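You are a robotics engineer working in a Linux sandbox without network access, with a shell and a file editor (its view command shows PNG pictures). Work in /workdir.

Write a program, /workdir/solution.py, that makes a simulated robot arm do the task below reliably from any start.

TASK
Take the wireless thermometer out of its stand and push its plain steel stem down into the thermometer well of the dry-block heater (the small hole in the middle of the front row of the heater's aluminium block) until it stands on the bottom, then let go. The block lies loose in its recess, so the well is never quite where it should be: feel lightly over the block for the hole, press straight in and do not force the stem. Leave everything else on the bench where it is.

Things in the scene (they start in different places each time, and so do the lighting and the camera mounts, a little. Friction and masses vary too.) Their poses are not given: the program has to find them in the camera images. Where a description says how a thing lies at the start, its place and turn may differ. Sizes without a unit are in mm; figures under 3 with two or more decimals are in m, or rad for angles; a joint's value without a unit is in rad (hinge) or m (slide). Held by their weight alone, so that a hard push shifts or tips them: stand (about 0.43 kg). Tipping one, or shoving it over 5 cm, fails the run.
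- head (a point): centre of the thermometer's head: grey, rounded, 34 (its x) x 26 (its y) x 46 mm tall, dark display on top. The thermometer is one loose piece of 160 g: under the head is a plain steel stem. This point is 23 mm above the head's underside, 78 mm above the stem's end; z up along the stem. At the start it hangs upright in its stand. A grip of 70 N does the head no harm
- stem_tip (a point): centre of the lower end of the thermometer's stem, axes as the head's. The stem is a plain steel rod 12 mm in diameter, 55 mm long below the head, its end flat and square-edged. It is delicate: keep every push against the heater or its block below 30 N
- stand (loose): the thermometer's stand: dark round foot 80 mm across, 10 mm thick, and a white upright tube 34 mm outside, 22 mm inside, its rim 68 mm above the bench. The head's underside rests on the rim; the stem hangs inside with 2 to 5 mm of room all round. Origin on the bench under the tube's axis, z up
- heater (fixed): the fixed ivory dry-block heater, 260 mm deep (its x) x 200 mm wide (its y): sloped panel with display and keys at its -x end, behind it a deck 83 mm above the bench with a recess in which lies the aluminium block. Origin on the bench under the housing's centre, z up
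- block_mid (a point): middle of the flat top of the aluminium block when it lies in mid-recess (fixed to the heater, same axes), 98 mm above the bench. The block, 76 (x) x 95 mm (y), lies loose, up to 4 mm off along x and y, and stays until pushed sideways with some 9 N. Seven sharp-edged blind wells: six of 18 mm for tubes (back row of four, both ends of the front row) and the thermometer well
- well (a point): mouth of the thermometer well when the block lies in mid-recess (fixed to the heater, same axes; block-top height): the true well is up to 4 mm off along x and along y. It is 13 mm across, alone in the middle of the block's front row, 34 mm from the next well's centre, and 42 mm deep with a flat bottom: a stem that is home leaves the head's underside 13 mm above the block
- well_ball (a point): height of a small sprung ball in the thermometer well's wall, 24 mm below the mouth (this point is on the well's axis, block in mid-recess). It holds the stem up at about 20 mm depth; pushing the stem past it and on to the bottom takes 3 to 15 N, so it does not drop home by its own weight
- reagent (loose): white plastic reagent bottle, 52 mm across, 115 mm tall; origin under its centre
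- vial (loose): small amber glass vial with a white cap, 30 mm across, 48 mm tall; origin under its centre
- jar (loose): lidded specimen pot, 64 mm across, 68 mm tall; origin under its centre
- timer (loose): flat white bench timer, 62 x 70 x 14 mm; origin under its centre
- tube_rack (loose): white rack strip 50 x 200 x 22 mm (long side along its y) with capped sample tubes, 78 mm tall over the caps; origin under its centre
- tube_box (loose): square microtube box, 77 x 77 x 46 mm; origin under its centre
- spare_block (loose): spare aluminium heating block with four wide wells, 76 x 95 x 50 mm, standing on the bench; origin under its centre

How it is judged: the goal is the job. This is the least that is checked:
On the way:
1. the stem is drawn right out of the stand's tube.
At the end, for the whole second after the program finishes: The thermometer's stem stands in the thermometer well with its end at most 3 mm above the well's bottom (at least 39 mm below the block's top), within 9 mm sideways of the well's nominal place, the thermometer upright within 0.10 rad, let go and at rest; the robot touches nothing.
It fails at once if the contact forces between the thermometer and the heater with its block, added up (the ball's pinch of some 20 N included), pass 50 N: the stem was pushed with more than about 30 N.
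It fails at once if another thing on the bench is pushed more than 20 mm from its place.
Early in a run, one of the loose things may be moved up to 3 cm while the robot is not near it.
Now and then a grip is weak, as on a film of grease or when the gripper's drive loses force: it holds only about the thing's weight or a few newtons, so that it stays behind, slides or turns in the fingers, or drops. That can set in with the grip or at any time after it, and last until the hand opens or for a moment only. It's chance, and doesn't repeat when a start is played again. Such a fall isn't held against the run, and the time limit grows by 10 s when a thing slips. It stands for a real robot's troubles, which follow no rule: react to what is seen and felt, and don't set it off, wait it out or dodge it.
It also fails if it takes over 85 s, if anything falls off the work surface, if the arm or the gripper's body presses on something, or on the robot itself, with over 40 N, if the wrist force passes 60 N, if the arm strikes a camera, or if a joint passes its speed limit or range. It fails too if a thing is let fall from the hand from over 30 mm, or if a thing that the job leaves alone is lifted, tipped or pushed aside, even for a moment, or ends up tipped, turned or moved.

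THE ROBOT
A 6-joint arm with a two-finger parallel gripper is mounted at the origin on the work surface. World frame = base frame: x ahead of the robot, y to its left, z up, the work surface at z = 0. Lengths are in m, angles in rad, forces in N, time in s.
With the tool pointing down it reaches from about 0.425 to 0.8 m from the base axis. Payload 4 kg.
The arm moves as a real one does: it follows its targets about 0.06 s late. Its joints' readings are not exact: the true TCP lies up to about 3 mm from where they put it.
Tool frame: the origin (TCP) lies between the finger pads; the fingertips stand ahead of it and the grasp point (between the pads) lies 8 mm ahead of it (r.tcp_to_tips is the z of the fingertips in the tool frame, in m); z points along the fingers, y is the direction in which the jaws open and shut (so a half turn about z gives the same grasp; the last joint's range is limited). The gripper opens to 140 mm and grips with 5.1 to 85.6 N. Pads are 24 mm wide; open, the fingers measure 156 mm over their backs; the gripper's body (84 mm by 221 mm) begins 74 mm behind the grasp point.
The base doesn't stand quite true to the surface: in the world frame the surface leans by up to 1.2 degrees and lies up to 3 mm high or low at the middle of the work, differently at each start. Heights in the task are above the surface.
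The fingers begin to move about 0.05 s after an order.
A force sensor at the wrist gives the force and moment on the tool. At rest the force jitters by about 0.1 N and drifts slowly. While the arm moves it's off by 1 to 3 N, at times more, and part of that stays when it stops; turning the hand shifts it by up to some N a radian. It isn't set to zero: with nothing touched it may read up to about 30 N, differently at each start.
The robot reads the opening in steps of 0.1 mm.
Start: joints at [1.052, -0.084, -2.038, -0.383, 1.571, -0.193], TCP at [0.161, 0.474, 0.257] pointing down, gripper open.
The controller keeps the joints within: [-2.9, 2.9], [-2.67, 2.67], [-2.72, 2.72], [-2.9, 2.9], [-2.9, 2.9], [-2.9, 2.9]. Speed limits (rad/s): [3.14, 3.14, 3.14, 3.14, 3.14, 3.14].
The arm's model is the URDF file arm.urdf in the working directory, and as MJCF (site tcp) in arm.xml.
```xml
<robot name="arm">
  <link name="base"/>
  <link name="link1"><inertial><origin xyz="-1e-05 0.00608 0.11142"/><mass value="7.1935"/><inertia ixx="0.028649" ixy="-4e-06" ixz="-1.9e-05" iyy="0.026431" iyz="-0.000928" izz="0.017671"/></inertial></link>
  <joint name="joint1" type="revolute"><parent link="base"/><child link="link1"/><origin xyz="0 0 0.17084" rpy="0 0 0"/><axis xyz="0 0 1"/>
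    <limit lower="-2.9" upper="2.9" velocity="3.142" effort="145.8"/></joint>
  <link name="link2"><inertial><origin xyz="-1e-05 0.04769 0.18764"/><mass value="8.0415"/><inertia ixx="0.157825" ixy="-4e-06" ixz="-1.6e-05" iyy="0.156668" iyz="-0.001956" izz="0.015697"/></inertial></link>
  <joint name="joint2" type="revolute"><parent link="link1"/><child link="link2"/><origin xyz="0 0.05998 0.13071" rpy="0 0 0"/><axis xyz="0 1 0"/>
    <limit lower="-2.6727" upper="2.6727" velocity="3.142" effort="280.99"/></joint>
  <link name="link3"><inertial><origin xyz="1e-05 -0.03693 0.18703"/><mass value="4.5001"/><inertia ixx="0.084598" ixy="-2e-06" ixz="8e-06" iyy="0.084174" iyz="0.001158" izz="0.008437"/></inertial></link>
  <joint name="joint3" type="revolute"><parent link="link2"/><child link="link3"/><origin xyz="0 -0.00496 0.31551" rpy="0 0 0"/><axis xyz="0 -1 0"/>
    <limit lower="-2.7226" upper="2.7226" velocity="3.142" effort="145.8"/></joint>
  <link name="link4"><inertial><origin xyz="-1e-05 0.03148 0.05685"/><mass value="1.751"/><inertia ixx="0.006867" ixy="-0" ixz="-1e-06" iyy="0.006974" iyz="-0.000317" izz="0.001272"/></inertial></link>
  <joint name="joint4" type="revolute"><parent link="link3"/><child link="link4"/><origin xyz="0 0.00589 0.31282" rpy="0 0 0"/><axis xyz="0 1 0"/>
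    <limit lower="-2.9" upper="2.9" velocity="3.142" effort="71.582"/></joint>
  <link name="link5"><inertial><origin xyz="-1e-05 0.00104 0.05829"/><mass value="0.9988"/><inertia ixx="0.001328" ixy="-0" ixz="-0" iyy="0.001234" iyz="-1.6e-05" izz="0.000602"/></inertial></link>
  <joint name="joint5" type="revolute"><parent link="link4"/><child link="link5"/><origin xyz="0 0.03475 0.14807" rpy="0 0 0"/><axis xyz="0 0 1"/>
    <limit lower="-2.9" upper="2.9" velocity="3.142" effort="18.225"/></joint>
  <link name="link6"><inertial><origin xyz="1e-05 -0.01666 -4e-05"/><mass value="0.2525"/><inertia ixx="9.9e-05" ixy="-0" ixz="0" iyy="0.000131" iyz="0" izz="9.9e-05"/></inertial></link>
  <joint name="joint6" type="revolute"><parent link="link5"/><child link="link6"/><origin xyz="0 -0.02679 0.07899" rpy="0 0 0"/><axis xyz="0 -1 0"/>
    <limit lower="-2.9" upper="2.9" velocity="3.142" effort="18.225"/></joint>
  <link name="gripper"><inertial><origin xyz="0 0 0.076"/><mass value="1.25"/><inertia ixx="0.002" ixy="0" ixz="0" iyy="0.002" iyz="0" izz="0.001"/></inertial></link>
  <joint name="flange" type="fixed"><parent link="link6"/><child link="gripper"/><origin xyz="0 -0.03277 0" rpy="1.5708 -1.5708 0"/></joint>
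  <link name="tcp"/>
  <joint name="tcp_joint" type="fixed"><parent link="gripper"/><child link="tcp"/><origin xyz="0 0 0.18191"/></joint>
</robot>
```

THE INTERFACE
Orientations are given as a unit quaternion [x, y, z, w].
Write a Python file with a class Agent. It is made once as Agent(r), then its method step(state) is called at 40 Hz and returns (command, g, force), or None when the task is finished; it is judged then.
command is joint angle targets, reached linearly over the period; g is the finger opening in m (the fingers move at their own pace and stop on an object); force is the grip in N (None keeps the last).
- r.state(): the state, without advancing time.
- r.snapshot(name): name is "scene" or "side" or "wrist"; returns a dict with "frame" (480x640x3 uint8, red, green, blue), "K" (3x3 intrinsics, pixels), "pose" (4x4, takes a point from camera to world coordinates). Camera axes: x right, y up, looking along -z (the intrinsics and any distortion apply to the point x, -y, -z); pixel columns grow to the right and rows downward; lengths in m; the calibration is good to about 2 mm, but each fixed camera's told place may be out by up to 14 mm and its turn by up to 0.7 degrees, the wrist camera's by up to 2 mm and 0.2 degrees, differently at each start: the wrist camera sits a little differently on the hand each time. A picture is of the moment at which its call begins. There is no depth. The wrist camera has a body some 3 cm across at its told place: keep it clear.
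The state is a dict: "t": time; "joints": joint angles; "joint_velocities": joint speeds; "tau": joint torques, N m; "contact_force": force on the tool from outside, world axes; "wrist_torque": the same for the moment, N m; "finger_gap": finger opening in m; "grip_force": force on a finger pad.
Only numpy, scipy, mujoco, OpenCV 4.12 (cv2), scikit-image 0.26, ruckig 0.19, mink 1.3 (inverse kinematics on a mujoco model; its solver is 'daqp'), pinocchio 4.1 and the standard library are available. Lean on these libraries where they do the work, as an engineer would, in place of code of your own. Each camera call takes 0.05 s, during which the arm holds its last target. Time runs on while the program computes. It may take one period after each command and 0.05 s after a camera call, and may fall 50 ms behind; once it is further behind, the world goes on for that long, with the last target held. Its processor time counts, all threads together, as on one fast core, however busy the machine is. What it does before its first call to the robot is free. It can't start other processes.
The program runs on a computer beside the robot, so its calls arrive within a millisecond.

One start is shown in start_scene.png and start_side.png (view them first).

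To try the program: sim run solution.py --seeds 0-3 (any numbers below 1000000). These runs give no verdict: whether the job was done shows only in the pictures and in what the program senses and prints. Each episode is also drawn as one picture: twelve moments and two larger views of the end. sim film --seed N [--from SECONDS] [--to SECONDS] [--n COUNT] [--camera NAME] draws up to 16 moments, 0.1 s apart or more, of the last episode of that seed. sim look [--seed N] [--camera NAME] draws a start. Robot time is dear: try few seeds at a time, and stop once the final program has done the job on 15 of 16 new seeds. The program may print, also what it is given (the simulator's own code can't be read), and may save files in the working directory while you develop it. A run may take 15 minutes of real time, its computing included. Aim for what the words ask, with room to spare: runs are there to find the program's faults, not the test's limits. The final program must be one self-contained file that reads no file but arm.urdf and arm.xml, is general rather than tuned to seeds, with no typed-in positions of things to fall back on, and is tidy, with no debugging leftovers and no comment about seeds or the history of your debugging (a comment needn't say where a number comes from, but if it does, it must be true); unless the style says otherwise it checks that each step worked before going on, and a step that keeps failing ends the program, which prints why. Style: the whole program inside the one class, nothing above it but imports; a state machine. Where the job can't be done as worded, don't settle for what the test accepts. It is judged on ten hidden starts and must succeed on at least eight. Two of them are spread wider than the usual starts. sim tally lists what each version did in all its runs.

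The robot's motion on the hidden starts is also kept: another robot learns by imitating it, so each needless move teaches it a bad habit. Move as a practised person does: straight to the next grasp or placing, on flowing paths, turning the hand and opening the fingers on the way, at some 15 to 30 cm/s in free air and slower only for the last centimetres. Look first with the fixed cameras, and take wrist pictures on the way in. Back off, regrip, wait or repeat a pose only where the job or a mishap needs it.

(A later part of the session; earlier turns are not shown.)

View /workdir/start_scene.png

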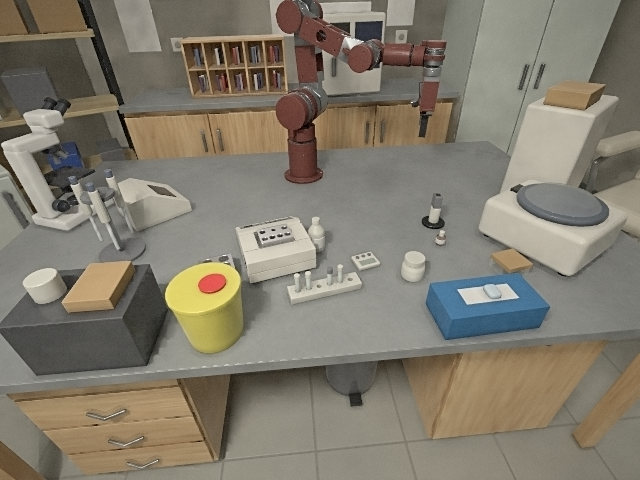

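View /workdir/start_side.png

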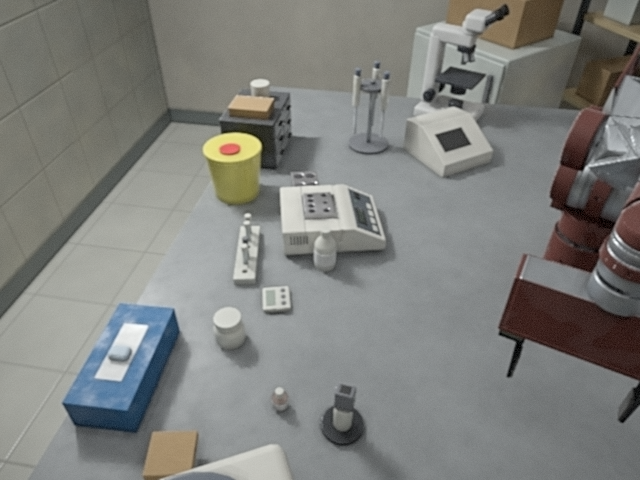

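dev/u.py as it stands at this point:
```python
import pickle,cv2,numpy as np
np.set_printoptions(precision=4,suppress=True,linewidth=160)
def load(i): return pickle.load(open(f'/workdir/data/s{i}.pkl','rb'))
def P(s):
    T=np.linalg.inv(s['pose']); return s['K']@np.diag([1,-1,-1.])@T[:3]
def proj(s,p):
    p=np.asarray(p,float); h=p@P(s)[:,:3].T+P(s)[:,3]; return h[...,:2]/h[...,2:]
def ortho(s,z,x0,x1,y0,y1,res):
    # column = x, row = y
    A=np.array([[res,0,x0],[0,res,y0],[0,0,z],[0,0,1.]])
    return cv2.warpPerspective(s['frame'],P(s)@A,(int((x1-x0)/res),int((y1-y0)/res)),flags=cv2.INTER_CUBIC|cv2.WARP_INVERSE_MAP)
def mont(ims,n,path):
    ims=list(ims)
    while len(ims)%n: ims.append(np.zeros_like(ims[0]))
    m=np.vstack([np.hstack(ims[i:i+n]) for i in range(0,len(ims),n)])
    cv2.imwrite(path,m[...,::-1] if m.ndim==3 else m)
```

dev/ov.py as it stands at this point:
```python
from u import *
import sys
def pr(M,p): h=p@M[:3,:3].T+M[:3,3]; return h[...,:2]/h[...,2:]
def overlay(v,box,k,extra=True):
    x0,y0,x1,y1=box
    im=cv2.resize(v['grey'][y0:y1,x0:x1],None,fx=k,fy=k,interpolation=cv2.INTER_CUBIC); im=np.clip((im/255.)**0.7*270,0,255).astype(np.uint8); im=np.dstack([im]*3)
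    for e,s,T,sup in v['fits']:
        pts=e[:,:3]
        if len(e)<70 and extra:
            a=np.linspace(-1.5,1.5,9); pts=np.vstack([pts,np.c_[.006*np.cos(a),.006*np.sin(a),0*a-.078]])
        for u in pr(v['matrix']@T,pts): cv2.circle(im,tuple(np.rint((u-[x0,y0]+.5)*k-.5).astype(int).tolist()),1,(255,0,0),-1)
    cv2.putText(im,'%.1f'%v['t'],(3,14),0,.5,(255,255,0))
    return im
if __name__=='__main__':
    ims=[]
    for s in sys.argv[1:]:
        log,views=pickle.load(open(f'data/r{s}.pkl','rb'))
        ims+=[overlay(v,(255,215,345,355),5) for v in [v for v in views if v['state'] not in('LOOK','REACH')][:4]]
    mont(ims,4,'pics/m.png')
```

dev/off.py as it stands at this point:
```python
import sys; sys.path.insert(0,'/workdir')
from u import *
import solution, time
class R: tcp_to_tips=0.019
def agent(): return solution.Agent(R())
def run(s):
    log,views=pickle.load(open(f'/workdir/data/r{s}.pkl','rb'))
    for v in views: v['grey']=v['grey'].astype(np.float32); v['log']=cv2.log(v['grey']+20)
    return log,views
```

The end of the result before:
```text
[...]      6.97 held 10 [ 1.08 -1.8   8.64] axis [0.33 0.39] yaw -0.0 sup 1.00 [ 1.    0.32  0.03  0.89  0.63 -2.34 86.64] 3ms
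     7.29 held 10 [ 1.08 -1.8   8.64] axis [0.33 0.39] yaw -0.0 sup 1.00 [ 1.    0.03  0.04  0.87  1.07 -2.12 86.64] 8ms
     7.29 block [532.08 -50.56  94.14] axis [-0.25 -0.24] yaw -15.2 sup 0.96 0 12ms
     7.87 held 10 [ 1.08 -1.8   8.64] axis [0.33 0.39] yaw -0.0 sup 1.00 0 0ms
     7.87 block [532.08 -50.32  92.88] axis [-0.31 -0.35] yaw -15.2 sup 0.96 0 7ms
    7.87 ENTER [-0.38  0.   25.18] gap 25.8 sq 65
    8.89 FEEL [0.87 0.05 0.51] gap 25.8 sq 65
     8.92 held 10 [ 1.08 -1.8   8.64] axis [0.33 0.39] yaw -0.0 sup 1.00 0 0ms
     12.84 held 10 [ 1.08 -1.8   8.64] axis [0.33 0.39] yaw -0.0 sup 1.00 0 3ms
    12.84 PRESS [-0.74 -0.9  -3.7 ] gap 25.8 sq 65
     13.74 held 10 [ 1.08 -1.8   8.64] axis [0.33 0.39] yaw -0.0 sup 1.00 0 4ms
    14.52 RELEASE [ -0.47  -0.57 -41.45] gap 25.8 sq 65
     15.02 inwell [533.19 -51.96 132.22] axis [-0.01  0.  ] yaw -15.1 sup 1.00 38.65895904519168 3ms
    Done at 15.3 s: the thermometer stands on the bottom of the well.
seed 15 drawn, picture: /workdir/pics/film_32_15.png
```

```bash
cd /workdir; cat > dev/ov.py <<'E'
from u import *
import sys
def pr(M,p): h=p@M[:3,:3].T+M[:3,3]; return h[...,:2]/h[...,2:]
def overlay(v,k=2.6,half=92):
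    c=np.mean([pr(v['matrix']@f[2],f[0][:,:3]).mean(0) for f in v['fits']],0) if v['fits'] else np.array([320,240])
    x0,y0=np.clip(c-half,0,[640-2*half,480-2*half]).astype(int)
    im=cv2.resize(v['grey'][y0:y0+2*half,x0:x0+2*half],None,fx=k,fy=k,interpolation=cv2.INTER_CUBIC); im=np.dstack([im]*3).astype(np.uint8)
    for e,s,T,sup in v['fits']:
        for u in pr(v['matrix']@T,e[:,:3]): cv2.circle(im,tuple(np.rint((u-[x0,y0]+.5)*k-.5).astype(int).tolist()),1,(255,0,0),-1)
    cv2.putText(im,'%.1f %s rows %d'%(v['t'],v['state'],v['rows']),(3,14),0,.5,(255,255,0))
    return im
if __name__=='__main__':
    log,views=pickle.load(open(f'data/r{sys.argv[1]}.pkl','rb'))
    a,b=(int(x) for x in sys.argv[2:4]) if len(sys.argv)>2 else (0,12)
    mont([overlay(v) for v in [v for v in views if v['name']=='wrist'][a:b]],4,'pics/m.png')
E
python dev/ov.py 15
```

View /workdir/pics/m.png

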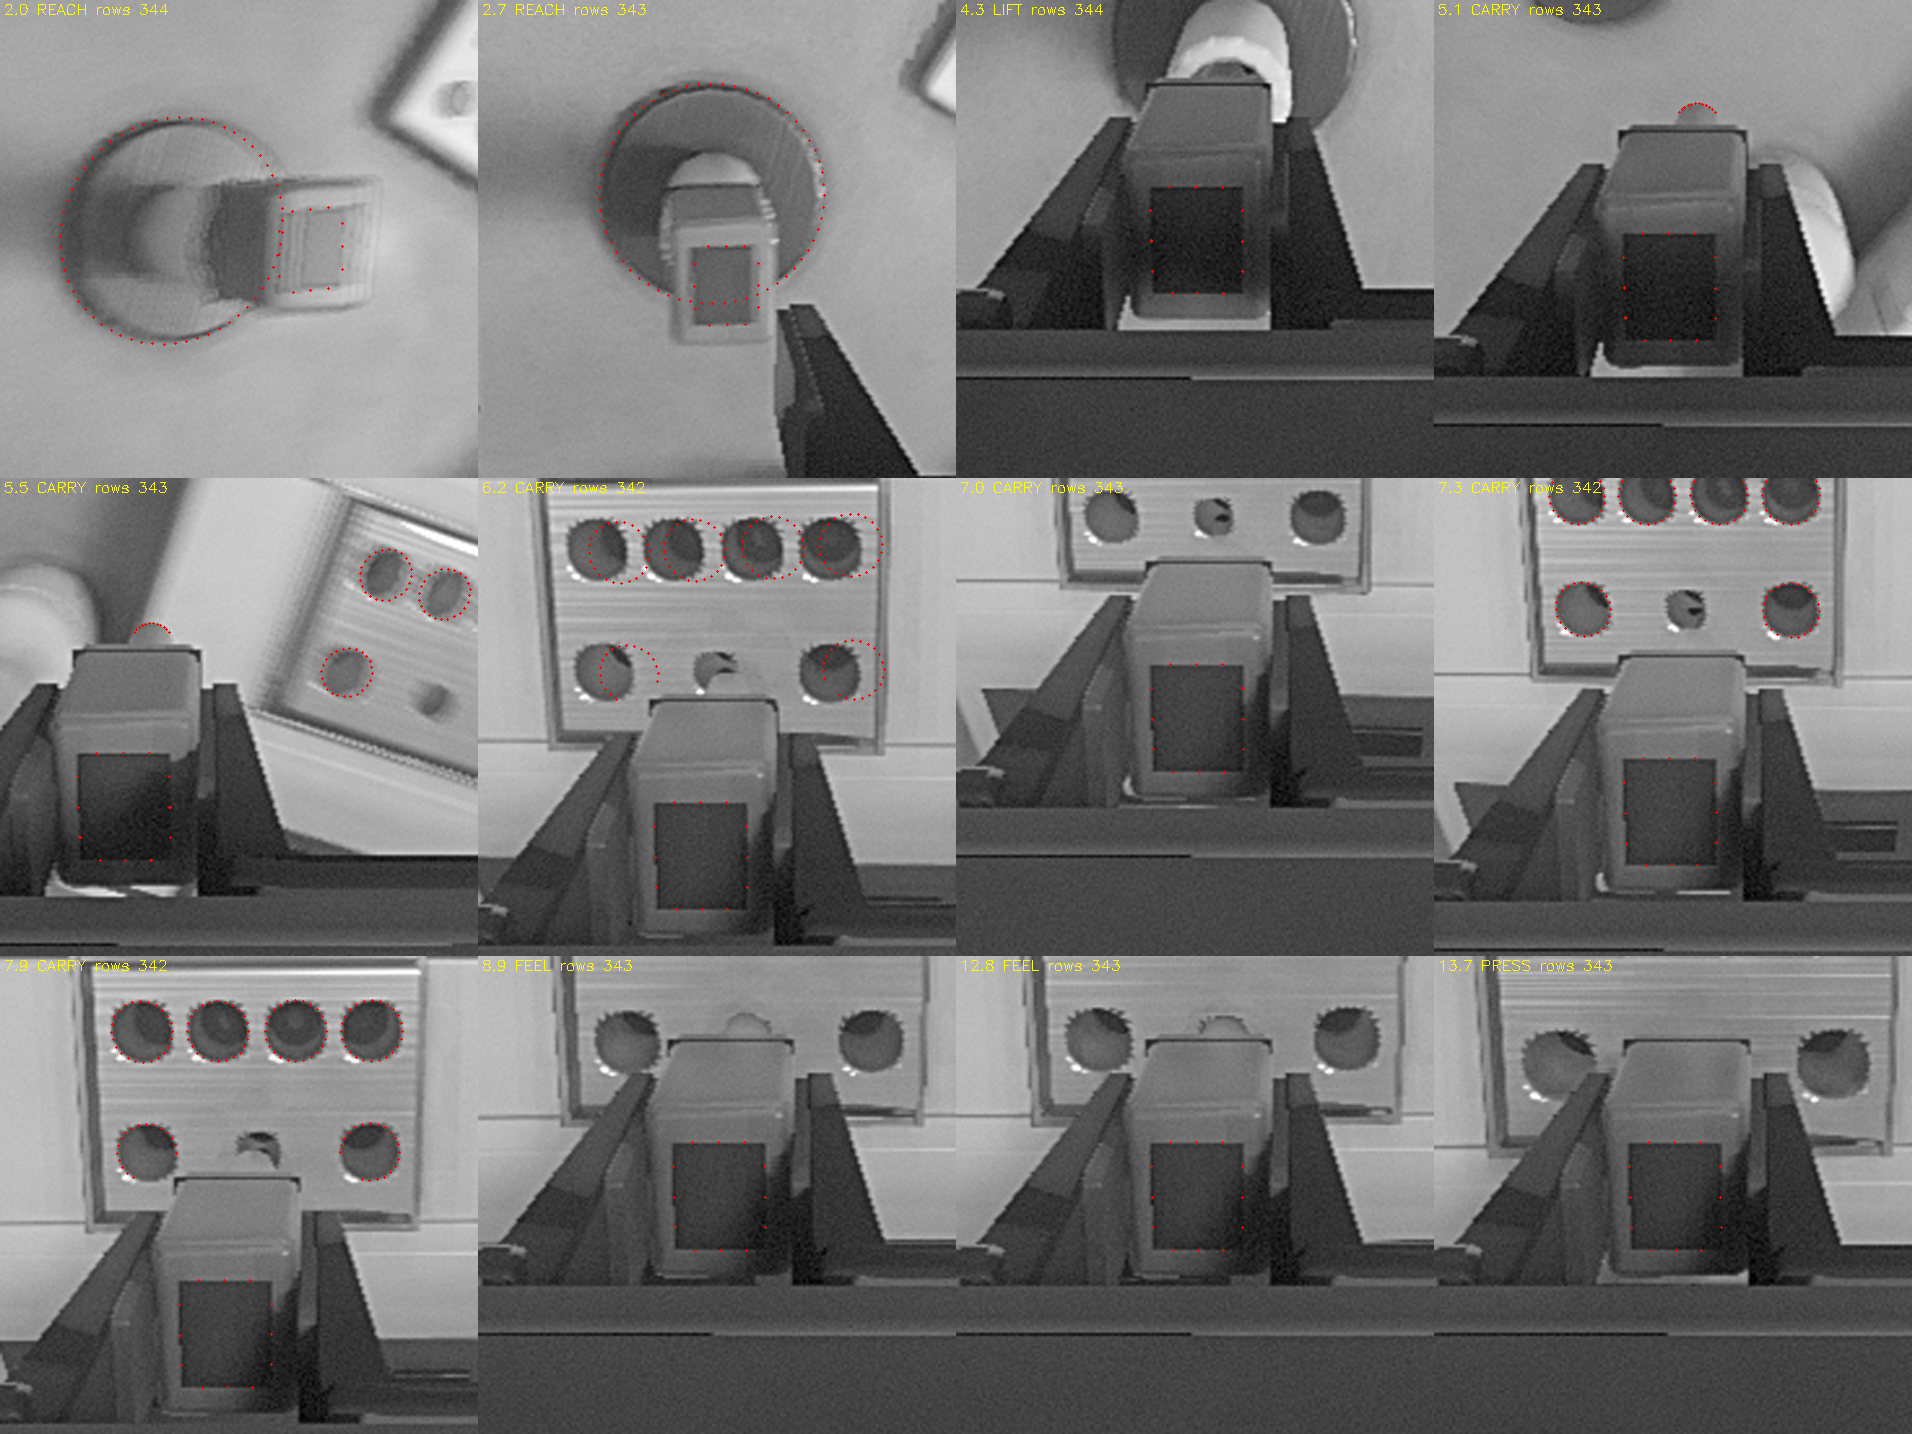

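```bash
cd /workdir; cat > dev/pl.py <<'E'
from u import *
import sys
ims=[]
for s in sys.argv[1:]:
    log,V=pickle.load(open(f'data/r{s}.pkl','rb'))
    t=np.array([l['t'] for l in log]); p=np.array([l['hand'][:3,3] for l in log]); v=np.diff(p,axis=0)/np.diff(t)[:,None]
    F=np.array([l['contact_force'] for l in log]); F=F-F[0]
    W=1800; im=np.full((380,W,3),255,np.uint8); k=W/(t[-1]+.1)
    def pl(tt,y,c): cv2.polylines(im,[np.c_[tt*k,y].astype(np.int32)],False,c,1,cv2.LINE_AA)
    for y in (0,.1,.2,.3): pl(t[[0,-1]],np.array([1,1])*(250-y*700),(220,220,220))
    pl(t[1:],250-np.linalg.norm(v,axis=1)*700,(0,0,0)); pl(t[1:],250-np.linalg.norm(v[:,:2],axis=1)*700,(0,160,0)); pl(t[1:],250-np.abs(v[:,2])*700,(0,0,255))
    pl(t,250-np.abs([l['joint_velocities'][5] for l in log])*100,(255,160,0))
    for j,c in enumerate([(255,0,0),(0,160,0),(0,0,255)]): pl(t,330-F[:,j]*4,c)
    last=None
    for l in log:
        if l['state']!=last: last=l['state']; cv2.putText(im,last,(int(l['t']*k),14),0,.4,(0,0,0)); cv2.line(im,(int(l['t']*k),0),(int(l['t']*k),380),(200,200,200))
    for x in V: cv2.circle(im,(int(x['t']*k),256),3,(255,0,0),-1)
    ims.append(im)
mont(ims,1,'pics/m.png')
E
python dev/pl.py 12 13 14 15
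```

View /workdir/pics/m.png

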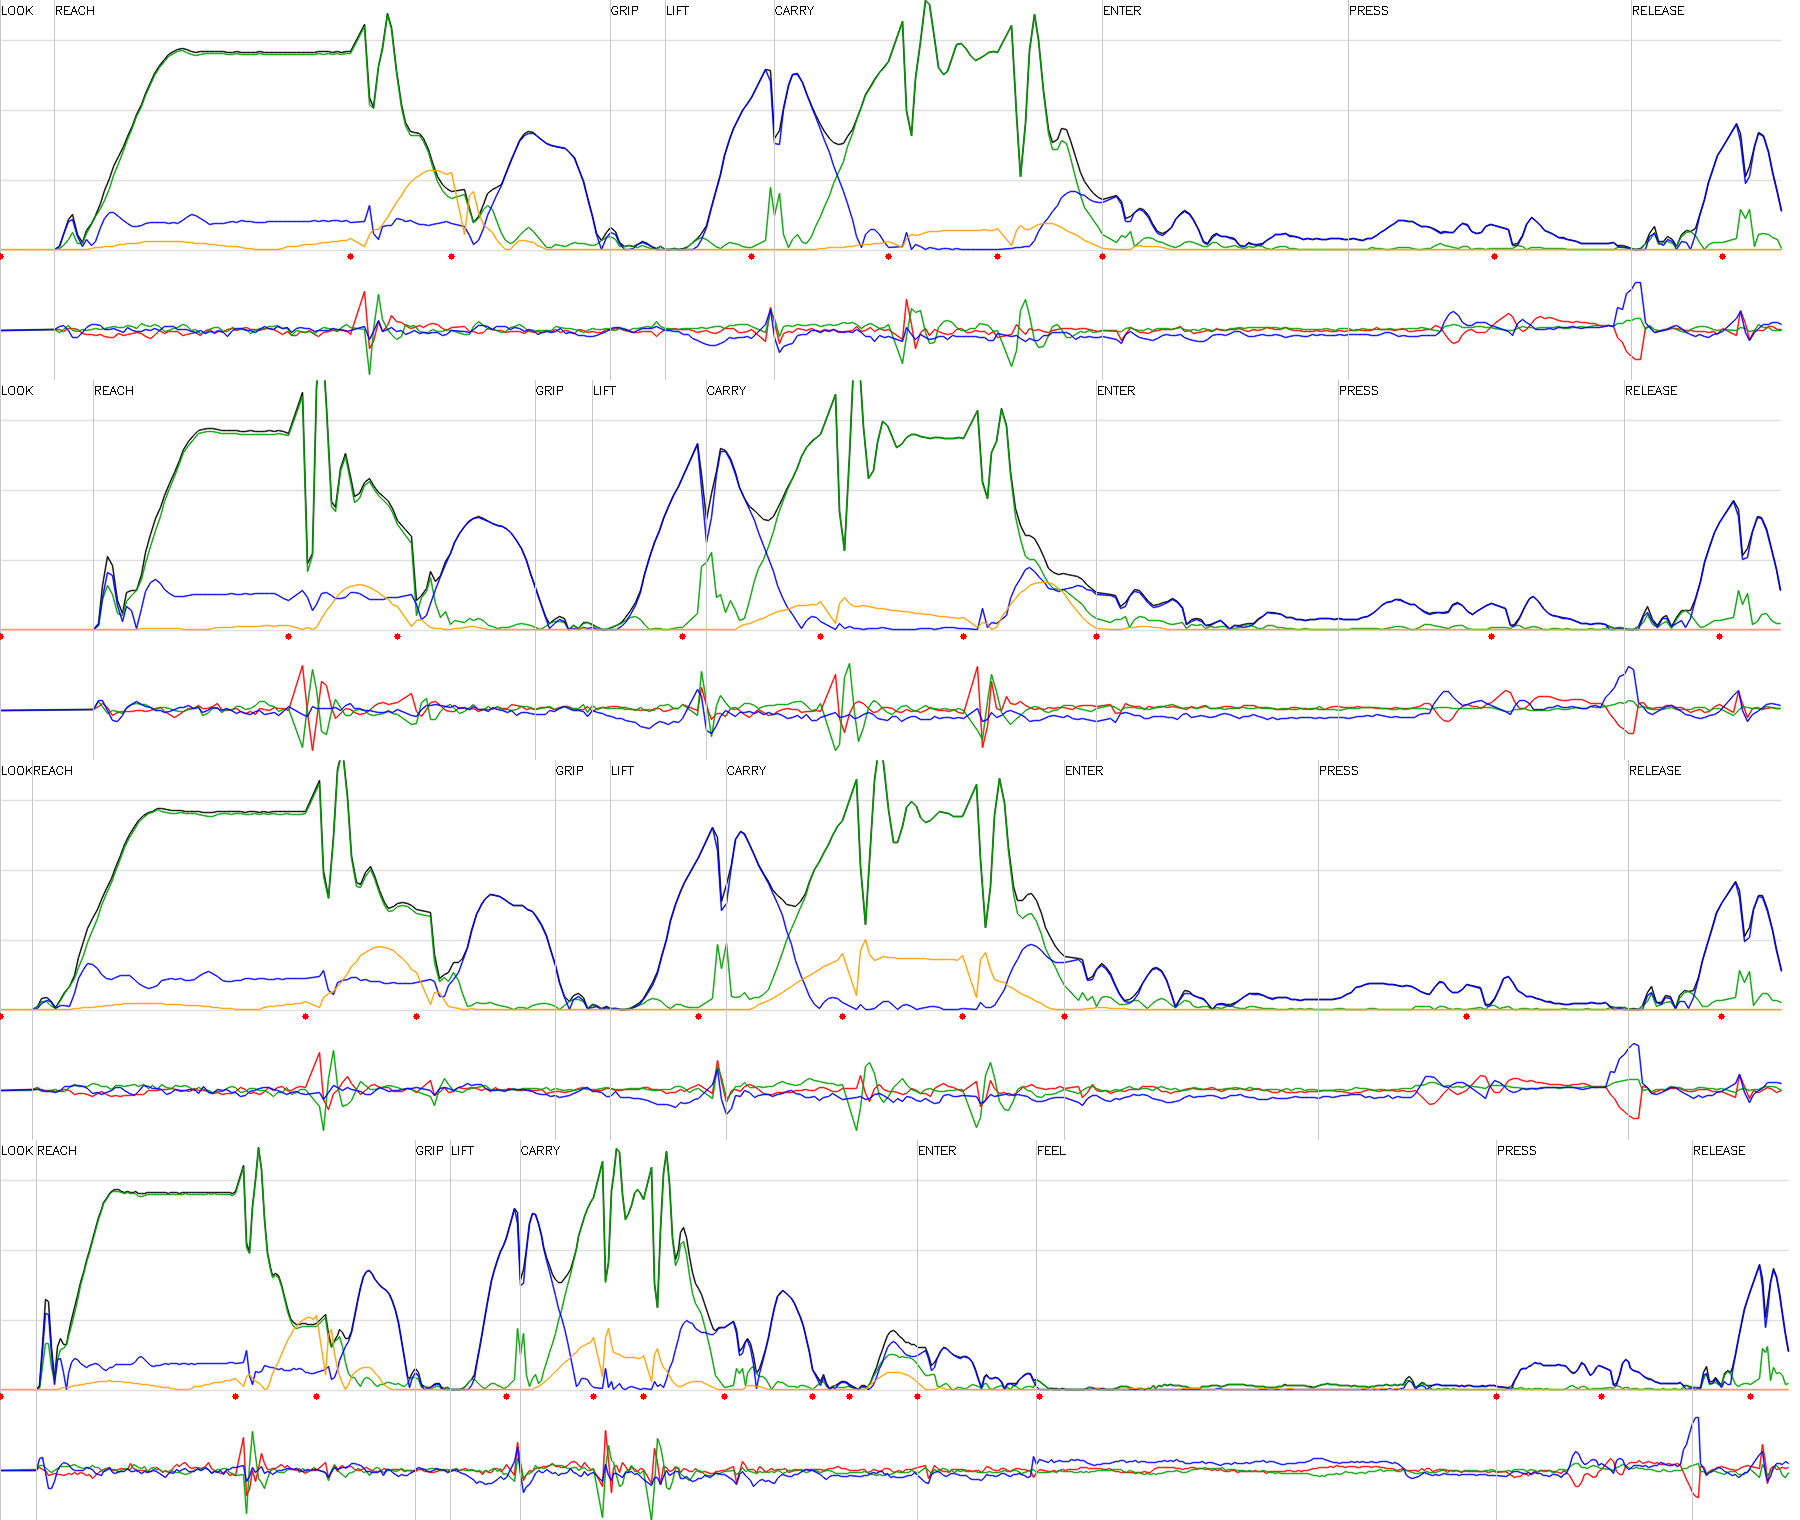

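```bash
cd /workdir; cat > dev/m.py <<'E'
from off import *
import glob
a=agent()
for f in sorted(glob.glob('data/old/r*.pkl'))+sorted(glob.glob('data/r*.pkl')):
    log,V=pickle.load(open(f,'rb'))
    for v in V: v['grey']=v['grey'].astype(np.float32); v['log']=cv2.log(v['grey']+20); v.setdefault('rows',480 if v['name']!='wrist' else 343)
    head=V[3]['fits'][0][2]; B=[x[2] for v in V for x in v['fits'] if len(x[0])>90]
    st,_=a._locate(V[:2],a.stand_pairs,.004,.35); mid,yaw=a._locate(V[:2],a.heater_pairs,.008,.25,np.arange(24)*np.pi/12)
    out=[]
    for v in V[:2]:
        sc,p,y=a._match([v],a.head_top,np.arange(16)*np.pi/16,st,.114,.03,.0015); out+=[sc,np.degrees(a._wrap(2*(y-a._yaw(head)))/2),*((p-head[:3,3])[:2]*1e3)]
    print(f[5:],'stand err',((st-head[:2,3])*1e3).round(),'yaw %.0f'%np.degrees(a._yaw(head)),np.array(out).round(2)[:4],*(['block',((mid-a._apply(B[-1],np.array([.0185,0,0]))[:2])*1e3).round(),round(np.degrees(a._wrap(2*(yaw-a._yaw(B[-1])))/2))] if B else []))
print()
for s in (12,13,14,15):
    log,V=run(s); v=[v for v in V if v['state']=='CARRY'][0]; M=v['matrix']@v['hand']@v['held']
    xs=np.arange(.0155,.019,.0001); g=[cv2.remap(v['grey'],a._project(M,np.array([[(x,y,-.014) for y in np.linspace(-.008,.008,15)]])).astype(np.float32),None,cv2.INTER_CUBIC).mean() for x in xs]; print(s,xs[np.argmin(g)])
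    L=[l for l in log if l['state'] in('ENTER','PRESS') and -.002<l['rel'][2]<.009][::4]
    print(np.array([l['rel']*1e3 for l in L]).round(2).tolist())
E
python dev/m.py
```

```text
old/r0.pkl stand err [-9. 15.] yaw 5 [ 0.69  6.48 -3.29  7.57] block [-9.  7.] 1
old/r1.pkl stand err [3. 3.] yaw -11 [ 0.7  -0.13 -4.52  3.13] block [19.  9.] -1
old/r10.pkl stand err [-3. 20.] yaw 30 [ 0.67  3.72  0.2  15.26]
old/r11.pkl stand err [11.  3.] yaw 46 [ 0.72 -0.85 14.03  1.9 ]
old/r2.pkl stand err [15. 19.] yaw 13 [ 0.66 -2.21 16.57 20.46] block [32. 27.] -1
old/r3.pkl stand err [9. 6.] yaw -14 [0.7  3.07 1.52 4.61] block [ 8. -6.] -3
old/r4.pkl stand err [-12.   8.] yaw 12 [ 0.7  -0.62  1.04  6.27] block [13. -3.] -1
old/r5.pkl stand err [-5. -3.] yaw 40 [ 0.66  5.36 -2.06  1.56] block [0. 7.] 7
old/r6.pkl stand err [ 0. 11.] yaw -0 [0.69 0.28 1.54 6.23]
old/r8.pkl stand err [ 9. -7.] yaw -11 [  0.65   0.19  -5.77 -14.4 ]
old/r9.pkl stand err [ 1. 25.] yaw 9 [ 0.61  2.47 -0.52 27.65]
r12.pkl stand err [22.  6.] yaw 9 [0.64 2.73 3.58 9.21] block [4. 7.] -4
r13.pkl stand err [-5.  1.] yaw 20 [ 0.74  2.08 -7.9  -6.93] block [-3.  3.] 8
r14.pkl stand err [ 6. 16.] yaw 11 [ 0.76 -0.2   7.12  5.11] block [-7.  2.] 2
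r15.pkl stand err [ 6. 12.] yaw 37 [ 0.6  -3.62 -9.23 13.12] block [-0. 10.] 0

12 0.016799999999999992
[[0.59, 0.42, 8.71], [0.17, 0.43, 4.18], [-0.95, 0.45, 0.86], [0.04, 0.3, 2.52], [0.62, 0.27, 3.93], [0.74, 0.04, 3.23], [0.78, -0.07, 1.68], [0.32, -0.09, -0.43]]
13 0.01699999999999999
[[0.2, -0.27, 8.81], [0.01, 0.31, 5.28], [-0.86, 0.24, 1.43], [-0.2, 0.17, 2.25], [-0.27, 0.01, 3.16], [0.01, 0.16, 3.12], [0.63, -0.08, 2.32], [0.1, 0.1, 0.06], [-0.04, 0.03, -1.76]]
14 0.01699999999999999
[[0.99, -0.16, 8.95], [0.32, 0.1, 3.85], [-0.79, 0.69, 0.72], [0.31, 0.15, 2.74], [0.62, -0.15, 3.74], [0.8, -0.18, 3.05], [0.72, -0.2, 1.38], [0.35, -0.02, -0.69]]
15 0.01699999999999999
[[-0.17, 0.14, 8.87], [-0.03, 0.0, 4.18], [-0.87, -0.04, 1.01], [-0.2, 0.03, 2.43], [0.31, 0.12, 3.94], [0.52, 0.09, 3.34], [0.64, 0.01, 1.84]]
```

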